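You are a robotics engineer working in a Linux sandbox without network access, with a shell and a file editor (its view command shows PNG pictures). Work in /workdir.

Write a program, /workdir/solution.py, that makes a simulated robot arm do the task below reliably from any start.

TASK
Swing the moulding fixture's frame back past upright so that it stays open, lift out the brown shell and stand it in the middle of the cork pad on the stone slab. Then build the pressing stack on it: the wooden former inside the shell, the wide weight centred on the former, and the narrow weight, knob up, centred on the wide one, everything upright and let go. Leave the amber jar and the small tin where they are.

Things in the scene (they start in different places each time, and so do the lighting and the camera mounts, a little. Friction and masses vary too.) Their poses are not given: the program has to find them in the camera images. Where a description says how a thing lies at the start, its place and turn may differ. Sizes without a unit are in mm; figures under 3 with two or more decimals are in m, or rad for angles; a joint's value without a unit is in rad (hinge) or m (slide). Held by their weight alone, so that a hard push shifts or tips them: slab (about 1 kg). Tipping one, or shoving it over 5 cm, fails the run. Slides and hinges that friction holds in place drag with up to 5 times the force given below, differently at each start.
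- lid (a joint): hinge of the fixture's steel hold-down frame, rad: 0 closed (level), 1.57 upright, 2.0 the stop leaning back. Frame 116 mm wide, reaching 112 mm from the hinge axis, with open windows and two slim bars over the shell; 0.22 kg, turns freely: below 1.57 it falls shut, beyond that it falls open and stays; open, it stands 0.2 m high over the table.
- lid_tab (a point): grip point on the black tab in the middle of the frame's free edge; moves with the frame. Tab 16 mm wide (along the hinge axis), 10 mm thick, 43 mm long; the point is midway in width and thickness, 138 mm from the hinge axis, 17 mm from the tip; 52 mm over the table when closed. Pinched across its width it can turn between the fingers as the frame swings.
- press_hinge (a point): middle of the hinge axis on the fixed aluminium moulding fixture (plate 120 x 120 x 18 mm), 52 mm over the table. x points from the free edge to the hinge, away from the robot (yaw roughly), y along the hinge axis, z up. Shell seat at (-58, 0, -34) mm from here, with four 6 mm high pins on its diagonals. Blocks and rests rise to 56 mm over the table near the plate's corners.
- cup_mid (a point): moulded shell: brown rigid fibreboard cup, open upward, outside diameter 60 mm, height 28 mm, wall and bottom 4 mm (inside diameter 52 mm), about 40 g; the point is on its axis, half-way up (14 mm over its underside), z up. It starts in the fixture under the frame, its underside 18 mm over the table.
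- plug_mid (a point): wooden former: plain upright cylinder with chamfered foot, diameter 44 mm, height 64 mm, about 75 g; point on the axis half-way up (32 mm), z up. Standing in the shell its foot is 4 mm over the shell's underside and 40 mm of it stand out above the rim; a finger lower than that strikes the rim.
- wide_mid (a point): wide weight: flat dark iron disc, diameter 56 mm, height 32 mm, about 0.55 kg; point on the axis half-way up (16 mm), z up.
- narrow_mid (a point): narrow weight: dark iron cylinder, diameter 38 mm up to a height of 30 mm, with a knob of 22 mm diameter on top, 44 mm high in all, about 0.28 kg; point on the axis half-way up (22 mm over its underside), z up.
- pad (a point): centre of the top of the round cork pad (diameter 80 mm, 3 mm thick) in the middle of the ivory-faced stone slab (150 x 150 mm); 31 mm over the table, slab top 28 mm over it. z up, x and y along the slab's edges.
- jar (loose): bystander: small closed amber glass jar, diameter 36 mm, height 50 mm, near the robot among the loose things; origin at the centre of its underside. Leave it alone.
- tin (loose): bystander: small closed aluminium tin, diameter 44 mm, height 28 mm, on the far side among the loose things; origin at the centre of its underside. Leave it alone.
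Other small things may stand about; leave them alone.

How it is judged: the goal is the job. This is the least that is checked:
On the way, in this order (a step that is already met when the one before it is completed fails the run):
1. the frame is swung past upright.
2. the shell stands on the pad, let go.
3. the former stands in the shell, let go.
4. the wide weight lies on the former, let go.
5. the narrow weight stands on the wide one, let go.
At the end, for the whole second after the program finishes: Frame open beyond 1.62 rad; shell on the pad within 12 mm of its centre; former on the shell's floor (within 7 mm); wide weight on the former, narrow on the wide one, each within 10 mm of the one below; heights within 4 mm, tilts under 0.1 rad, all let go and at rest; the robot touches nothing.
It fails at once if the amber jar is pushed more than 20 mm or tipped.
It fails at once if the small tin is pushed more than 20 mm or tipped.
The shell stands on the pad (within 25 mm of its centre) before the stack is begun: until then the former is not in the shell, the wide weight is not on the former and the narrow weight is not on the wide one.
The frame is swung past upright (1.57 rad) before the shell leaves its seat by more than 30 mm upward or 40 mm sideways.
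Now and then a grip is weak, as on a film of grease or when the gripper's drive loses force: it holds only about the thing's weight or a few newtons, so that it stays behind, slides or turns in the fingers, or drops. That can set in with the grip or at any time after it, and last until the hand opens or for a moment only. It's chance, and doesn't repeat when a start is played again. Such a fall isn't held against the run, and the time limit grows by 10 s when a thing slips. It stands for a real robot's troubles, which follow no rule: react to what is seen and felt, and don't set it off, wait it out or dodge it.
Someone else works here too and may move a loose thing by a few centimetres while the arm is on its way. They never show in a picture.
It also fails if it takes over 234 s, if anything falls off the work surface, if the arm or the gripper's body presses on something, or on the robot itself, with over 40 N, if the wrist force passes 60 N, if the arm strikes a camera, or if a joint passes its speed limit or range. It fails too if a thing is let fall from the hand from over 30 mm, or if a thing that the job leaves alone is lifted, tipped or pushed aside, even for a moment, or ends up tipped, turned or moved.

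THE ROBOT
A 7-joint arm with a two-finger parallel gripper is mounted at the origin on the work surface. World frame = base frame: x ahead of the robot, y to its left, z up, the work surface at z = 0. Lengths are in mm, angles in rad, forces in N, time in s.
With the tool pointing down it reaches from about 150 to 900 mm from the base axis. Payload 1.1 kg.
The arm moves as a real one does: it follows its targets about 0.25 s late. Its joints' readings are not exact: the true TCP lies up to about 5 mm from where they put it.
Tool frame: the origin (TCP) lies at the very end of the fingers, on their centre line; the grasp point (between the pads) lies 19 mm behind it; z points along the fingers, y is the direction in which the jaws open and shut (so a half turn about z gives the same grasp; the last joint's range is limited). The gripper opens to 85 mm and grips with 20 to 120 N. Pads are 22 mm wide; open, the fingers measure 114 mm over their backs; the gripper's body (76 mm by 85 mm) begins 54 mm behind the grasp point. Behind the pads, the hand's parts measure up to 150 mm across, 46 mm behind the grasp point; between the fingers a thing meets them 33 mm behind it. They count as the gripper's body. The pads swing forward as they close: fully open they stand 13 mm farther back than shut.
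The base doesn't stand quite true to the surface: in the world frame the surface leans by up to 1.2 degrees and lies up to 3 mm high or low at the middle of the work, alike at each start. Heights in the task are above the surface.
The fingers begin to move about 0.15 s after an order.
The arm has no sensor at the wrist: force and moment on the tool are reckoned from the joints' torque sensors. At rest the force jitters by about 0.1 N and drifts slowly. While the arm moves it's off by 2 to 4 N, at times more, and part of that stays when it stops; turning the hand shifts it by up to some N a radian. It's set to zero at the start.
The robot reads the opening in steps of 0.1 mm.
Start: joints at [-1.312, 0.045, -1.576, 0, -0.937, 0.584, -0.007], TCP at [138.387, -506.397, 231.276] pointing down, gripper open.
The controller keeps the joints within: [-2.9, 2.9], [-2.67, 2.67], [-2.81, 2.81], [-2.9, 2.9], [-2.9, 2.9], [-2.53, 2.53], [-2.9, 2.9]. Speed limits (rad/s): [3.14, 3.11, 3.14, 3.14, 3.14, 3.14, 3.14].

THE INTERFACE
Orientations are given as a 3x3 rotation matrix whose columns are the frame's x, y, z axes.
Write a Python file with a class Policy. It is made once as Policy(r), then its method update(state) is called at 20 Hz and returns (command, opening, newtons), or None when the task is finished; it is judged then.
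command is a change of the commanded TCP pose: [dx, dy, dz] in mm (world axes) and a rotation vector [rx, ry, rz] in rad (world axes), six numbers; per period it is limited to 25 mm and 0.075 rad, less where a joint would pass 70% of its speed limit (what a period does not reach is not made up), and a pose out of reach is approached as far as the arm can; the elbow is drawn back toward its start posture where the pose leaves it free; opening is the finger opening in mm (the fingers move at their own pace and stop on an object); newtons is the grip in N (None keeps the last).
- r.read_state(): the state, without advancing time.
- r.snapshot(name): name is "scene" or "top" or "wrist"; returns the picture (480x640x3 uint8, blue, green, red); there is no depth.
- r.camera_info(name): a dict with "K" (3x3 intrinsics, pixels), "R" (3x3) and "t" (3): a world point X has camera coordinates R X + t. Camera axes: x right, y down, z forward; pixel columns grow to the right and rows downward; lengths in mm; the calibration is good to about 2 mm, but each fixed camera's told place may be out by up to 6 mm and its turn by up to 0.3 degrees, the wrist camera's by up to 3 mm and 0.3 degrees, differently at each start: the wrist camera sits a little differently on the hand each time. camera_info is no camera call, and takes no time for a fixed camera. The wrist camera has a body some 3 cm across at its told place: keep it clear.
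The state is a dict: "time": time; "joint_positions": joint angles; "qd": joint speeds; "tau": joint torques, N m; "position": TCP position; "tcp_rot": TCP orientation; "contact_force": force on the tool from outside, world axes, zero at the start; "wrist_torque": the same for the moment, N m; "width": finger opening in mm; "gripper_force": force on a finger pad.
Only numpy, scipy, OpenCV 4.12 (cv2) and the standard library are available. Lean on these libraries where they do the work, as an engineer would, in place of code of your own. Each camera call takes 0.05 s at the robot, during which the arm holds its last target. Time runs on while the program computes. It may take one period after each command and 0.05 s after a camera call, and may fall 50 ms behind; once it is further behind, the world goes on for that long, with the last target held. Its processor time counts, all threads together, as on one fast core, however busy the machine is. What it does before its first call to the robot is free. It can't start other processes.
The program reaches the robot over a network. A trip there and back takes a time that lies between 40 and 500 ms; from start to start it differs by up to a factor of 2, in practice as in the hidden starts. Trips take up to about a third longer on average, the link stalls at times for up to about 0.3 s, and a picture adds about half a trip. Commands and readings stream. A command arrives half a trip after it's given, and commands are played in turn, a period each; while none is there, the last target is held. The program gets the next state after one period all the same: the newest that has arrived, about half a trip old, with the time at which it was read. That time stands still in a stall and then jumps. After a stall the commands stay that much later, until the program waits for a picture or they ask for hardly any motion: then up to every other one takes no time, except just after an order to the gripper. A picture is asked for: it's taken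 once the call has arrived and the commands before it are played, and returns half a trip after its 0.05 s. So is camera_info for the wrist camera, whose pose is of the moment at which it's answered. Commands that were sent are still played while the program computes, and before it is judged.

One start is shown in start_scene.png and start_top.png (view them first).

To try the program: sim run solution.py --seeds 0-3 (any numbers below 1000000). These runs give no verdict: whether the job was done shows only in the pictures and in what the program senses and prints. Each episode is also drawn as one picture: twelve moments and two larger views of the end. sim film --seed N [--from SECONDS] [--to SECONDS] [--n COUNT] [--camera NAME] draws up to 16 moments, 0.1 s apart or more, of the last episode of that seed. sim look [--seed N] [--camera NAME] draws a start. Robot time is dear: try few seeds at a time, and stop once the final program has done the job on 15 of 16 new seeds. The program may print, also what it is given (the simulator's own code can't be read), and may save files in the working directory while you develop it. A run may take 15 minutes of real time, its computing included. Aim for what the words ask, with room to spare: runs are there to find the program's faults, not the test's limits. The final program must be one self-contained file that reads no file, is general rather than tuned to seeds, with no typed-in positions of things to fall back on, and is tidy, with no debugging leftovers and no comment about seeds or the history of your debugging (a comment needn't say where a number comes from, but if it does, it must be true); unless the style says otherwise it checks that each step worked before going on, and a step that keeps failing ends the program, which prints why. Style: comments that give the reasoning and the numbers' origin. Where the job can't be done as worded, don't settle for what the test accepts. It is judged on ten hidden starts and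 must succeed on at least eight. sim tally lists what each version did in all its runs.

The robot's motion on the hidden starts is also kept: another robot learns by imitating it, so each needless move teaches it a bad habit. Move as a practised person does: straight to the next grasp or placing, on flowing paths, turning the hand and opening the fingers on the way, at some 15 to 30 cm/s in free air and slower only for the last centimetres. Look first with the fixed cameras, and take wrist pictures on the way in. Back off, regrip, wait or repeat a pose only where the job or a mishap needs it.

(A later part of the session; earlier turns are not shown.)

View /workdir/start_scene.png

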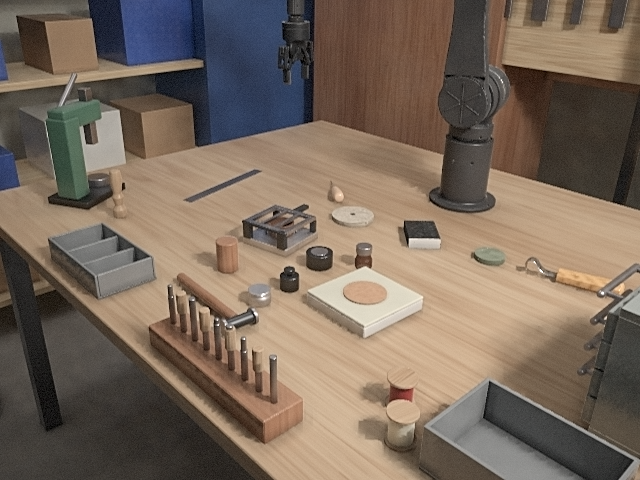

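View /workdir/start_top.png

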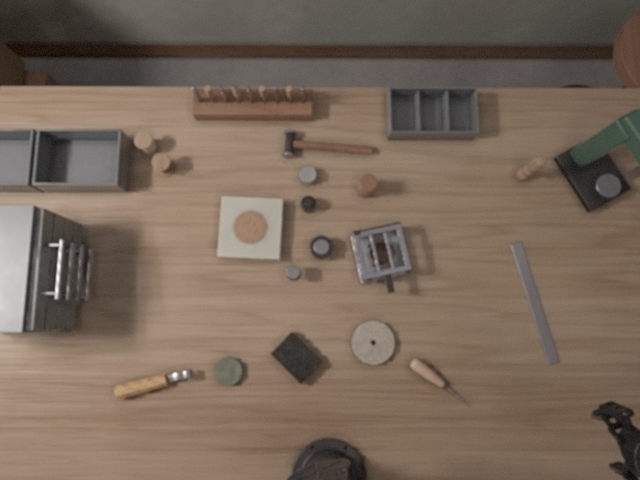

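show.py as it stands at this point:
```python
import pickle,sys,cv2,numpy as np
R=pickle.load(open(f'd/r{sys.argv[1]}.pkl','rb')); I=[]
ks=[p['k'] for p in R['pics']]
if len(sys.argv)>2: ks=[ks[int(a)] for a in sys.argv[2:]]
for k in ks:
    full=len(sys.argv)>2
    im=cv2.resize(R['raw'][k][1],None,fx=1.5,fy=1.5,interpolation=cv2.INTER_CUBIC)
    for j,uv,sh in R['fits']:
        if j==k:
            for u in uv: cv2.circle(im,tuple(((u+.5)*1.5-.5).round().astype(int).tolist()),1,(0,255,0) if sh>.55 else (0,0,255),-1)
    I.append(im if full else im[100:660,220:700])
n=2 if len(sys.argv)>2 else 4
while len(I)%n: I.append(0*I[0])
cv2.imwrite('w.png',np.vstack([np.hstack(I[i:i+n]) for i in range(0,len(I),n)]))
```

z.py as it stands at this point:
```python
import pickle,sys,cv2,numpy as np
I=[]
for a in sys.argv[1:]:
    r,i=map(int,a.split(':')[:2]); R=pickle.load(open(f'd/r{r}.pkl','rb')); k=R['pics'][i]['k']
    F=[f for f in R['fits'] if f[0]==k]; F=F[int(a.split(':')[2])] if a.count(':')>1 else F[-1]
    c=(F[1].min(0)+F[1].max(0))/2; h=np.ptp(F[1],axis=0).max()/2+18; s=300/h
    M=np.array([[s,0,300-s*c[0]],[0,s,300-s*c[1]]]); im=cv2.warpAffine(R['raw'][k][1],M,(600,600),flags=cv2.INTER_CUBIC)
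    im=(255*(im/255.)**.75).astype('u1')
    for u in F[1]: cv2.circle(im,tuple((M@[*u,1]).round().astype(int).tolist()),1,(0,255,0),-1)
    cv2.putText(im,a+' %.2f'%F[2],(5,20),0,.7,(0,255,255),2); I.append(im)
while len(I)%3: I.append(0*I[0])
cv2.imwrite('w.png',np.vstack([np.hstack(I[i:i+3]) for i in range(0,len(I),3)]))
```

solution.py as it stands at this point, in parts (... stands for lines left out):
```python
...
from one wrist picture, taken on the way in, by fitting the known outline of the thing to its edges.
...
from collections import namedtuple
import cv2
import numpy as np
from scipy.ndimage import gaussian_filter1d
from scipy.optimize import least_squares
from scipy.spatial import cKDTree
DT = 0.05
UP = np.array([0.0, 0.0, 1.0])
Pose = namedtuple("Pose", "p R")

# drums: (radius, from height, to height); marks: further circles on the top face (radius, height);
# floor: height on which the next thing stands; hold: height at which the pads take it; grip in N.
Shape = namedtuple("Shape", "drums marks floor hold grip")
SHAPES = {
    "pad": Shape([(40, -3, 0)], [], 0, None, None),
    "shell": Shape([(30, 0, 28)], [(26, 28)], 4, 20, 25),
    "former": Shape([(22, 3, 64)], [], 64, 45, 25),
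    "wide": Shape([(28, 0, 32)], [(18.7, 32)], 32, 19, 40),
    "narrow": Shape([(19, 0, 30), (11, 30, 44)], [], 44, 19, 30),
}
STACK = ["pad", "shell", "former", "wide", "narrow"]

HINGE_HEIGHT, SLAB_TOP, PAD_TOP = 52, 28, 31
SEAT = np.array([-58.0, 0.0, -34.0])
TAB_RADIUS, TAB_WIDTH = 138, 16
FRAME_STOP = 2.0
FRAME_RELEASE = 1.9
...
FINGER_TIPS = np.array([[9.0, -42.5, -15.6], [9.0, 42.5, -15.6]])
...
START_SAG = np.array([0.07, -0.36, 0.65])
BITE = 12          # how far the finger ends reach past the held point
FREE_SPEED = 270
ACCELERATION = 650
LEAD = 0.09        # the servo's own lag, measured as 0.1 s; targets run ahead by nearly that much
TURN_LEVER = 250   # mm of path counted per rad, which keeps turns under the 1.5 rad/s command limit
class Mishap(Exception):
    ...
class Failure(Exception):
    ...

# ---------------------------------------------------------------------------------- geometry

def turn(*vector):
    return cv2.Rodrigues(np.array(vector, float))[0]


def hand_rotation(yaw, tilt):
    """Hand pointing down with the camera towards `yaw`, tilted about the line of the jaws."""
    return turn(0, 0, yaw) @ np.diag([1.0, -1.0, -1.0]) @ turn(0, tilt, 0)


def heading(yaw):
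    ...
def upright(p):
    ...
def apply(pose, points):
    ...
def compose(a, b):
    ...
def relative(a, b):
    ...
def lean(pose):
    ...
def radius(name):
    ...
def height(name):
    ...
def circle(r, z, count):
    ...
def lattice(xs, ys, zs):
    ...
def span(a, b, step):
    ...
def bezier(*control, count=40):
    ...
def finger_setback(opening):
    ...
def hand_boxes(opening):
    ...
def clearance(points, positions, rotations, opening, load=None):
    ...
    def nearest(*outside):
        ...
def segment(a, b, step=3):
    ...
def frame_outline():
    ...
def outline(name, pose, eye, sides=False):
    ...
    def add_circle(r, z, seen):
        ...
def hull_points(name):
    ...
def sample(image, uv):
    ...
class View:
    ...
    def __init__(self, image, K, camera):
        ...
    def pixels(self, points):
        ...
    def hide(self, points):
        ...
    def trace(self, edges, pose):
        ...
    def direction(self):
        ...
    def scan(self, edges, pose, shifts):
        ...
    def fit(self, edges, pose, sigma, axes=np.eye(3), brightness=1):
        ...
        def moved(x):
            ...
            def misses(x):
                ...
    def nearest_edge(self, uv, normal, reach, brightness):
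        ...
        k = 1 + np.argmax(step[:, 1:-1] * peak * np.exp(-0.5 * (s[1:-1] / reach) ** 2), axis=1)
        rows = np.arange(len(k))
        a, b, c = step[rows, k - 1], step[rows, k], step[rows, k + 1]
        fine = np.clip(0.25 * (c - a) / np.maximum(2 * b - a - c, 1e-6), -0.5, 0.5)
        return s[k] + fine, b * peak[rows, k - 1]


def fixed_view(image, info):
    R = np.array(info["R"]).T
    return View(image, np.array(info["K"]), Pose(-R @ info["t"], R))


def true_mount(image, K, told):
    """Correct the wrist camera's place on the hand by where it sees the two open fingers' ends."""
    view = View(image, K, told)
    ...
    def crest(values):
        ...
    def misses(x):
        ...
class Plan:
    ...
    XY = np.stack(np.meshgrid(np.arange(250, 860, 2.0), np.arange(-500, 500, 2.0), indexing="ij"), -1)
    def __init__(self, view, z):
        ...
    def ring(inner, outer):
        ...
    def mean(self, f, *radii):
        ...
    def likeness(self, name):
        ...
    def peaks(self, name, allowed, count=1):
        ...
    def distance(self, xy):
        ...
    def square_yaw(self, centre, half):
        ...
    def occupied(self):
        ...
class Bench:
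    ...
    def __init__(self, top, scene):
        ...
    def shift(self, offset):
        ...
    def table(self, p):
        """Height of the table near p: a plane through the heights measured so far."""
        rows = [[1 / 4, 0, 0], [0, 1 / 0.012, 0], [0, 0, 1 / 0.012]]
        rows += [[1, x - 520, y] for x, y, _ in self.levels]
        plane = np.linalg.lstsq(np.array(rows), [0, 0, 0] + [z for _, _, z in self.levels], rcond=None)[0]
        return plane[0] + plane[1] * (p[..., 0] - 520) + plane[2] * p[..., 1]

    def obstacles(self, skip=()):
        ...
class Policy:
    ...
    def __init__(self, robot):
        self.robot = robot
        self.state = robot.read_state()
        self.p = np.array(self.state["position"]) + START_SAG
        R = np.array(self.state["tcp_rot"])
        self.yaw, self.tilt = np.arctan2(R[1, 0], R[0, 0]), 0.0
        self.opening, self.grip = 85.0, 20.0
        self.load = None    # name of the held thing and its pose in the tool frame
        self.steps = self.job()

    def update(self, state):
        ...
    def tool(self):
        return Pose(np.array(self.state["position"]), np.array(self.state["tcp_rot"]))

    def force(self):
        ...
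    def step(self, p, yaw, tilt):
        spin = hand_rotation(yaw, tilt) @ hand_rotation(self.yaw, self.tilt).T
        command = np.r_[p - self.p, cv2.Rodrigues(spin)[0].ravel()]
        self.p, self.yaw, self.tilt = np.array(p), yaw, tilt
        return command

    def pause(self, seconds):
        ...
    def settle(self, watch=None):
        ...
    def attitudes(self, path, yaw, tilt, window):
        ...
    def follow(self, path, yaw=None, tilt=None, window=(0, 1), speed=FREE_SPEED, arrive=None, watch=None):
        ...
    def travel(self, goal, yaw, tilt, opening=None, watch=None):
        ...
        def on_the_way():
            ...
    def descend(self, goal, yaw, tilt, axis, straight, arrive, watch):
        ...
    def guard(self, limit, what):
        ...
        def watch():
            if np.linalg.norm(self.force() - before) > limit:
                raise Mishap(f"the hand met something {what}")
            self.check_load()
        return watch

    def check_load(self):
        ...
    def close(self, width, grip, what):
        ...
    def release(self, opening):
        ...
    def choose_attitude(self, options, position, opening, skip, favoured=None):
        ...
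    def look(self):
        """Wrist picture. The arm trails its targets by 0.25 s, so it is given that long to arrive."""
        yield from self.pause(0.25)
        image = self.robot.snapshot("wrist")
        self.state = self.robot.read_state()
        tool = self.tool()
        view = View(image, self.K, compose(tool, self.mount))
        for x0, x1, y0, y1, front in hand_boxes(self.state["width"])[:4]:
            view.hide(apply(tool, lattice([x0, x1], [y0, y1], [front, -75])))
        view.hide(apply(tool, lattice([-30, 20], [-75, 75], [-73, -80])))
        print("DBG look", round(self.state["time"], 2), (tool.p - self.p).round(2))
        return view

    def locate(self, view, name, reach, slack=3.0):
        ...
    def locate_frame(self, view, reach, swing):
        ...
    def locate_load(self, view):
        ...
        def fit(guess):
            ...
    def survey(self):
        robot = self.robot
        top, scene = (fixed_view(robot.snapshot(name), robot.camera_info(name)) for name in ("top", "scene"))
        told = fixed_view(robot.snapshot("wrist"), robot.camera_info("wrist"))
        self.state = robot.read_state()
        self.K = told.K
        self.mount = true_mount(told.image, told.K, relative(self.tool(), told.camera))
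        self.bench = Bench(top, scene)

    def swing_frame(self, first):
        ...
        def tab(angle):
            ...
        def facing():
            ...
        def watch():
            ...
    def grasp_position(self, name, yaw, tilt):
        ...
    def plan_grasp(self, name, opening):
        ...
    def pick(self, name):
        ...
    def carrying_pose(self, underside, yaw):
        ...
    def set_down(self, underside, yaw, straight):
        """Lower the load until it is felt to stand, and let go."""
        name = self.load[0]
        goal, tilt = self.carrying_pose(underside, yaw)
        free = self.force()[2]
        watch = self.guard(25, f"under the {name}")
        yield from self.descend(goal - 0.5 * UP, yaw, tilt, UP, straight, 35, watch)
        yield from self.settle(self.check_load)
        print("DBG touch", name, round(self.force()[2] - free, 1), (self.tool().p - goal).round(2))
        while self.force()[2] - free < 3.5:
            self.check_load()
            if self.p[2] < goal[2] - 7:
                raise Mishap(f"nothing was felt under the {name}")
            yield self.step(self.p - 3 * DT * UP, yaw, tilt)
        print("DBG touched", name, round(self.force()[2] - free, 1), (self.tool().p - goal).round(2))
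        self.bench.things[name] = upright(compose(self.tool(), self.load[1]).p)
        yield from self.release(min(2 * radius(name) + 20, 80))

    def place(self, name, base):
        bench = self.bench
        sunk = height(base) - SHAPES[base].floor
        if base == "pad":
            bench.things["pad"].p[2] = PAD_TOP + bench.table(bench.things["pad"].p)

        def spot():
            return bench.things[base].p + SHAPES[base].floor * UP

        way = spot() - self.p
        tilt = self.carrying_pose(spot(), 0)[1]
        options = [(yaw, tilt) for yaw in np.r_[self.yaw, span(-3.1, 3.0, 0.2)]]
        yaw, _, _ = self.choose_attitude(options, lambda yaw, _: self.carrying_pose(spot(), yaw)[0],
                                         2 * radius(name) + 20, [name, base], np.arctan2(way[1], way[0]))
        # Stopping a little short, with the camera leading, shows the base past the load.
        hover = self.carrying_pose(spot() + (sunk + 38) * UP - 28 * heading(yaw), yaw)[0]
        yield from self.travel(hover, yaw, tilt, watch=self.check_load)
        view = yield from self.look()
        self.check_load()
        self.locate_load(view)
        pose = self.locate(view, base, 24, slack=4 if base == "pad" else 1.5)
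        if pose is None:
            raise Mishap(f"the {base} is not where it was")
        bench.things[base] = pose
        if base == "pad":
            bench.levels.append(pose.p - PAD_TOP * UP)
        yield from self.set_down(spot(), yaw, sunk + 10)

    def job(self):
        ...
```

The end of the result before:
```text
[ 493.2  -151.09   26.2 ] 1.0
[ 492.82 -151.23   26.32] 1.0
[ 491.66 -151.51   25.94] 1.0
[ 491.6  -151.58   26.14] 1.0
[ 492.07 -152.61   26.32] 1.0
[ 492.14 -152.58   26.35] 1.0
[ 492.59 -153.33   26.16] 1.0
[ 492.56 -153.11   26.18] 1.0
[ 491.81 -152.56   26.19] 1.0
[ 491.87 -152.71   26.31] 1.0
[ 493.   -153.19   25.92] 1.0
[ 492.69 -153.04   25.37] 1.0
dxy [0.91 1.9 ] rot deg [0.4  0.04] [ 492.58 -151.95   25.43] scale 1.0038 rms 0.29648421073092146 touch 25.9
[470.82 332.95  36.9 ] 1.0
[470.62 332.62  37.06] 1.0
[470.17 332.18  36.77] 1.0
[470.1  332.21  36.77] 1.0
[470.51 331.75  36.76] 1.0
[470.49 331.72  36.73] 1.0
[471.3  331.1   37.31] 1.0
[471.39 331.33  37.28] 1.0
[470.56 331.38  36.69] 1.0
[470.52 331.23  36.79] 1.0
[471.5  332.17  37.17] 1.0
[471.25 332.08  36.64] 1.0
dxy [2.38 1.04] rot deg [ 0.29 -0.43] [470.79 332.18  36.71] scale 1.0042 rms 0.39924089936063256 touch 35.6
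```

```bash
cd /workdir; python3 - <<'E'
s=open('solution.py').read()
def rep(a,b,n=1):
    global s
    assert s.count(a)>=1,a
    s=s.replace(a,b)
rep('''"shell": Shape([(30, 0, 28)], [(26, 28)]''','''"shell": Shape([(29.4, 0, 28)], [(25.5, 28)]''')
rep('''def fixed_view(image, info):
    R = np.array(info["R"]).T
    return View(image, np.array(info["K"]), Pose(-R @ info["t"], R))''','''def told_view(image, info):
    R = np.array(info["R"]).T
    return View(image, np.array(info["K"]), relative(TABLE, Pose(-R @ info["t"], R)))''')
rep("fixed_view(","told_view(")
rep('''def hand_rotation(''','''TABLE = Pose(np.array([0.0, 0.0, -2.1]), turn(0.0198, 0, 0))


def hand_rotation(''')
rep('''        self.p = np.array(self.state["position"]) + START_SAG
        R = np.array(self.state["tcp_rot"])
        self.yaw, self.tilt = np.arctan2(R[1, 0], R[0, 0]), 0.0
''','''        start = self.tool()
        self.p, self.R = start.p + START_SAG, start.R    # the commanded pose
        self.yaw, self.tilt = np.arctan2(self.R[1, 0], self.R[0, 0]), 0.0
''')
rep('''return Pose(np.array(self.state["position"]), np.array(self.state["tcp_rot"]))''','''return relative(TABLE, Pose(np.array(self.state["position"]), np.array(self.state["tcp_rot"])))''')
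rep('''        spin = hand_rotation(yaw, tilt) @ hand_rotation(self.yaw, self.tilt).T
        command = np.r_[p - self.p, cv2.Rodrigues(spin)[0].ravel()]
        self.p, self.yaw, self.tilt = np.array(p), yaw, tilt
''','''        # The hand starts square to the base, not to the table; that small skew is eased out.
        skew = cv2.Rodrigues(self.R @ hand_rotation(self.yaw, self.tilt).T)[0].ravel()
        R = turn(*0.9 * skew) @ hand_rotation(yaw, tilt)
        command = np.r_[TABLE.R @ (p - self.p), TABLE.R @ cv2.Rodrigues(R @ self.R.T)[0].ravel()]
        self.p, self.R, self.yaw, self.tilt = np.array(p), R, yaw, tilt
''')
rep("[[1 / 4, 0, 0], [0, 1 / 0.012, 0], [0, 0, 1 / 0.012]]","[[1 / 3, 0, 0], [0, 1 / 0.004, 0], [0, 0, 1 / 0.004]]")
rep('''        for x0, x1, y0, y1, front in hand_boxes(self.state["width"])[:4]:
            view.hide(apply(tool, lattice([x0, x1], [y0, y1], [front, -75])))
        view.hide(apply(tool, lattice([-30, 20], [-75, 75], [-73, -80])))
''','''        view.hide(apply(tool, lattice([-30, 11], [-75, 75], [-73, -80])))    # the palm
        fingers = [apply(tool, lattice([x0, x1], [y0, y1], [front, -75]))
                   for x0, x1, y0, y1, front in hand_boxes(self.state["width"])[:4]]
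        if self.load:
            self.check_load()
            self.locate_load(view)
        for box in fingers:
            view.hide(box)
''')
rep('''        self.check_load()
        self.locate_load(view)
        pose = self.locate(view, base''','''        pose = self.locate(view, base''')
open('solution.py','w').write(s)
E
sim run dev.py --seeds 0-2;  python3 show.py 3
```

View /workdir/w.png

```text
seed 0: ran (51.08 s, 0.46 s of it while the program computed)
  peaks (forces smoothed over 0.04 s; joint_speed as a share of its limit): {'wrist_N': 19.43, 'joint_speed': 0.35}
  printed:
    DBG mount [0.95 0.13 0.92] [ 0.   -0.52 -0.    0.52] [181.05 304.74 405.05 303.72]
    DBG travel spare 40.7 apex 253.0
    DBG look 6.23 [-0.21 -0.36  0.25]
    DBG frame [501.8 347.7  52.9] [-7.6 -0.3  0.9] 0.84
    DBG closed 15.481 24.17974680662155 [-9.1 -7.9 11.6]
    DBG attitude 0.14 0.0 gap 17.2
    DBG travel spare 3.0 apex 184.0
    DBG look 11.95 [0.25 0.06 0.2 ]
    DBG locate shell [443.7 339.5  19.2] moved [-0.9  0.   0.5] 0.87 0.73
    DBG closed 57.969 28.733874819008633 [ -7.6 -12.2  17.1]
    DBG attitude -0.74 0.0 gap 105.1
    DBG travel spare 1.8 apex 103.0
    DBG load shell [-0.8 -0.4 -0.1] [0.025 0.008 0.   ] 0.79
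    DBG look 16.92 [0.12 0.78 0.14]
    DBG locate pad [ 491.8 -151.4   31.4] moved [ 7.2 -0.9 -0.2] 1.0 0.71
    DBG touch shell 8.3 [ 0.78 -0.48  1.06]
    DBG touched shell 8.3 [ 0.78 -0.48  1.06]
    DBG attitude -1.53 0.0 gap 16.9
    DBG travel spare 3.0 apex 119.0
    DBG look 20.91 [ 0.19 -0.58  0.15]
    DBG locate former [431.6  66.6  -4.5] moved [ 7.1  3.1 -5.1] 0.73 0.45
    DBG closed 43.392 26.099489629268646 [-0.9 -0.2 10.8]
    DBG attitude -1.53 -0.0 gap inf
    DBG travel spare 3.0 apex 131.0
    DBG load former [ 6.8  0.1 -5.1] [-0.072 -0.001  0.003] 0.69
    DBG look 24.67 [-0.1   0.44  0.05]
    DBG locate shell [ 493.9 -152.1   33.7] moved [ 1.4 -0.2  1.2] 0.61 0.5
    DBG touch former 0.5 [ 0.09  0.16 -0.08]
    DBG touched former 4.7 [-0.07  0.07 -1.63]
    DBG attitude -0.15 0.0 gap 18.3
    DBG travel spare 1.4 apex 132.0
    DBG look 30.66 [-0.14 -0.43  0.53]
    DBG locate wide [714.6  67.1  -6.6] moved [ 6.1  1.5 -6.4] 0.87 0.63
    DBG closed 55.031 43.94481539726257 [-8.9 -2.1 17.2]
    DBG attitude -1.53 -0.0 gap inf
    DBG travel spare 3.0 apex 143.0
    DBG load wide [-4.2 -0.2  0.2] [ 0.025 -0.001  0.   ] 0.92
    DBG look 35.42 [ 0.23  0.49 -0.15]
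    DBG locate former [ 494.4 -149.6   34.9] moved [ 0.5  2.4 -1.1] 0.66 0.5
    DBG touch wide 0.7 [-0.19 -0.08 -0.02]
    DBG touched wide 4.2 [ 0.12  0.03 -4.89]
    DBG attitude -1.53 0.0 gap 35.7
    DBG travel spare 0.6 apex 148.0
    DBG look 41.17 [-0.06 -0.41  0.64]
    DBG locate narrow [627.8 -13.6  -7. ] moved [11.3  4.8 -3.9] 0.64 0.56
    DBG attitude -1.53 0.0 gap 38.6
    DBG closed 37.177 31.551713347434998 [-0.1  0.1  9.3]
    DBG attitude -1.53 -0.0 gap inf
    DBG travel spare 2.6 apex 171.0
    DBG load narrow [-4.1 -0.3  2.3] [ 0.014 -0.006  0.   ] 0.69
    DBG look 44.97 [ 0.27  0.78 -0.39]
    DBG locate wide [ 495.3 -153.2   94.2] moved [ 0.8 -3.6  0.2] 0.95 0.66
    DBG touch narrow 1.5 [-0.07  0.03  0.14]
    DBG touched narrow 4.0 [ 0.01 -0.09 -3.57]
    DBG look 49.62 [-0.18  0.05 -0.45]
    DBG locate narrow [ 497.7 -158.4  129.4] moved [ 2.4 -5.1  6.7] 0.53 0.35
    rec 5 cpu>0.1: [0.25, 0.1]
seed 1: ran (30.46 s, 0.28 s of it while the program computed)
  peaks (forces smoothed over 0.04 s; joint_speed as a share of its limit): {'wrist_N': 23.59, 'joint_speed': 0.31}
  printed:
    DBG mount [0.64 3.07 0.16] [-0.   -0.25  0.    0.25] [173.87 302.89 396.79 302.37]
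    DBG travel spare 40.7 apex 253.0
    DBG look 4.93 [-0.24 -0.28  0.23]
    DBG frame [ 497.1 -170.3   53.4] [  9.2 -14.2   1.4] 0.95
    DBG closed 15.481 24.2033252120018 [-4.2  9.7 11. ]
    DBG attitude 0.46 0.0 gap 17.3
    DBG travel spare 3.0 apex 184.0
    DBG look 10.59 [0.33 0.12 0.3 ]
    DBG locate shell [ 445.3 -195.4   21.4] moved [-0.1  0.9  2.2] 0.95 0.62
    DBG closed 58.873 23.996431161649525 [-5.2  5.7 23.5]
    DBG attitude 0.64 -0.0 gap inf
    DBG travel spare 3.0 apex 128.0
    DBG load shell [-1.2  0.1  2.2] [0.013 0.003 0.   ] 0.65
    DBG look 15.44 [ 0.07 -0.39  0.31]
    DBG locate pad [470.5 332.3  32.7] moved [-0.8  8.5  0.6] 1.0 0.67
    DBG touch shell 0.1 [0.77 0.03 0.42]
    DBG touched shell 4.8 [0.73 0.04 0.01]
    DBG attitude 1.23 0.0 gap 23.9
    DBG travel spare 2.1 apex 120.0
    DBG look 19.95 [-0.33  1.    0.25]
    DBG locate former [602.5 122.2  -6.7] moved [ 3.2  4.4 -8.2] 0.62 0.39
    DBG closed 43.392 26.26317322254181 [-2.8  7.1  8.2]
    DBG attitude 1.43 0.0 gap inf
    DBG travel spare 9.2 apex 131.0
    DBG load former [-2.4  0.2 -1.4] [0.035 0.    0.001] 0.58
    DBG look 23.77 [ 0.18 -0.28 -0.05]
    DBG locate shell [473.  332.4  32.6] moved [ 1.7  0.1 -0.1] 0.7 0.51
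    DBG touch former 1.5 [-0.02 -0.1   0.04]
    Mishap nothing was felt under the former
    DBG load former [ 1.5 -0.7 -3.4] [ 0.004 -0.     0.   ] 0.72
    DBG look 29.06 [0.07 0.25 1.28]
    rec 3 cpu>0.1: [0.27]
seed 2: ran (40.76 s, 0.27 s of it while the program computed)
  peaks (forces smoothed over 0.04 s; joint_speed as a share of its limit): {'wrist_N': 22.0, 'joint_speed': 0.28}; upsets: ['slab was moved 19 mm at 15.4 s']
  printed:
    DBG mount [ 1.56  0.53 -0.4 ] [ 0.    0.26 -0.   -0.26] [181.32 303.92 402.98 304.45]
    DBG travel spare 40.7 apex 253.0
    DBG look 6.01 [-0.19 -0.41  0.23]
    DBG frame [472.6 300.7  52.7] [-5.2 -0.5  0.7] 0.84
    DBG closed 15.481 24.058810472488403 [-4.3 -4.8 12.6]
    DBG attitude -0.11 0.0 gap 17.2
    DBG travel spare 3.0 apex 184.0
    DBG look 11.64 [ 0.35 -0.11  0.33]
    DBG locate shell [415.3 307.4  19.8] moved [0.2 0.3 1.3] 0.88 0.73
    DBG closed 58.873 24.31079471949488 [-0.5 -3.9 19.2]
    DBG attitude -0.74 0.01 gap inf
    DBG travel spare 3.0 apex 101.0
    DBG load shell [ 0.2 -0.3 -0.1] [0.001 0.004 0.   ] 0.66
    DBG look 16.58 [0.18 0.69 0.2 ]
    DBG locate pad [ 483.2 -239.1   31.8] moved [ 18.1 -14.1   0.3] 1.0 0.77
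    DBG touch shell 4.2 [ 0.72 -0.58  0.58]
    DBG touched shell 4.2 [ 0.72 -0.58  0.58]
    DBG attitude -1.13 0.0 gap 26.0
    DBG travel spare 0.7 apex 119.0
    DBG look 21.29 [-0.18 -1.4   0.5 ]
    DBG locate former [657.2 135.   -1.9] moved [ 4.1  1.9 -2.6] 0.88 0.46
    DBG closed 43.392 26.363376080989838 [-0.9 -1.5  8.1]
    DBG attitude -1.13 0.0 gap inf
    DBG travel spare 11.9 apex 151.0
    DBG load former [ 2.1  0.5 -2.6] [-0.024 -0.001  0.   ] 0.74
    DBG look 25.85 [0.28 0.57 0.35]
    DBG locate shell [ 484.2 -240.    33.4] moved [ 0.3 -0.4  1. ] 0.62 0.5
    DBG touch former -0.1 [-0.07 -0.26  0.25]
    DBG touched former 4.1 [-0.07 -0.22 -0.72]
    DBG attitude -1.13 0.0 gap 34.6
    DBG travel spare 2.9 apex 134.0
    DBG look 30.28 [ 0.03 -0.35  0.19]
    DBG locate wide [458.2 -61.8  -5. ] moved [ 1.2 -0.8 -5.3] 0.91 0.7
    DBG closed 55.031 43.20016622543335 [-3.3  0.2 21.7]
    DBG attitude -1.13 -0.0 gap inf
    DBG travel spare 4.4 apex 143.0
    DBG load wide [-1.2 -0.7 -1.5] [0.003 0.007 0.   ] 0.79
    DBG look 34.12 [ 0.04  0.57 -0.04]
    DBG locate former [ 487.1 -241.7   37.1] moved [ 2.9 -1.4  0.4] 0.56 0.54
    DBG touch wide 1.1 [-0.02 -0.27  0.3 ]
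    Mishap nothing was felt under the wide
    DBG load wide [-0.  -0.1 -0.1] [0.002 0.004 0.   ] 0.82
    DBG look 39.35 [ 0.14 -0.2   1.07]
    rec 4 cpu>0.1: [0.24]
seed 0 drawn, picture: /workdir/pics/film_19_0.png
seed 1 drawn, picture: /workdir/pics/film_19_1.png
seed 2 drawn, picture: /workdir/pics/film_19_2.png
3 run
```

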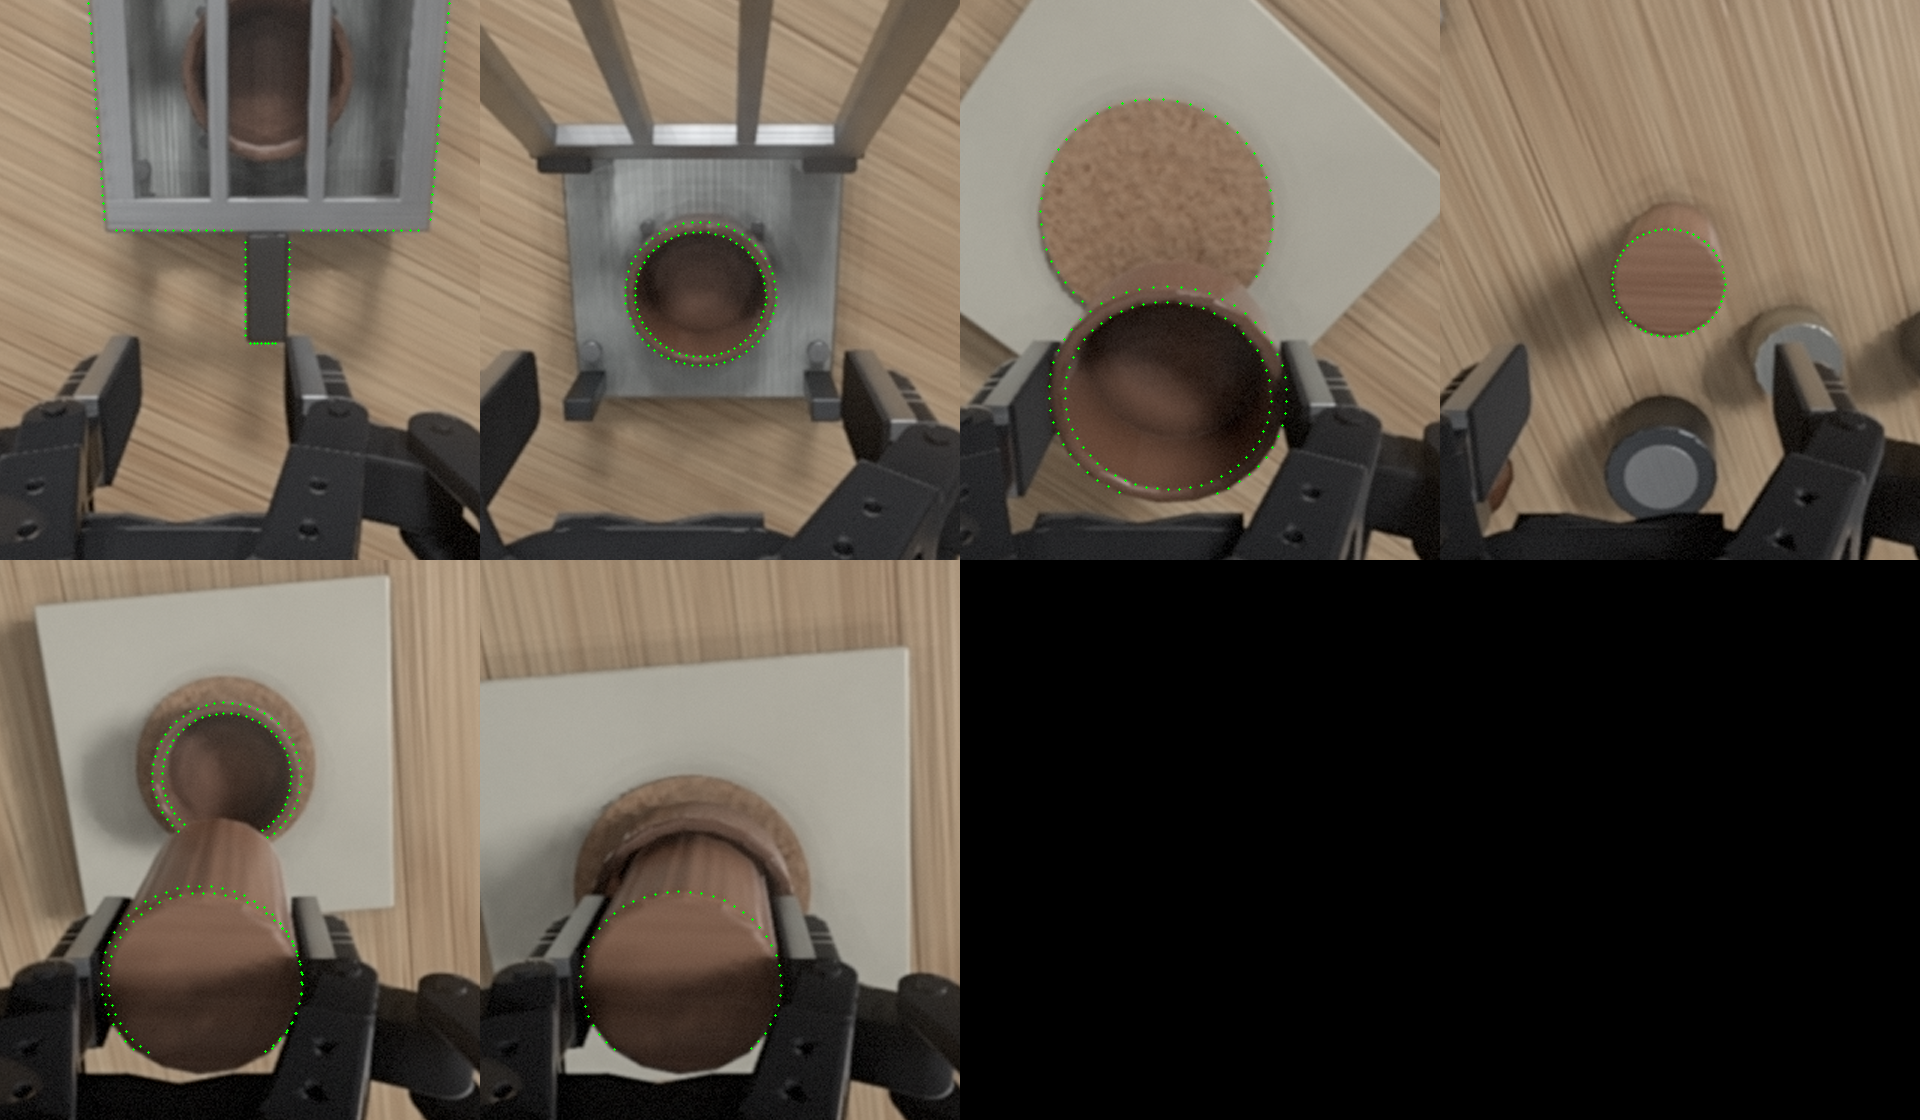

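```bash
cd /workdir; python3 z.py 5:3 5:4:0 5:5 5:6:0 5:6 5:7 5:8:0 5:8 5:9 4:4:0 4:6 3:3
```

View /workdir/w.png

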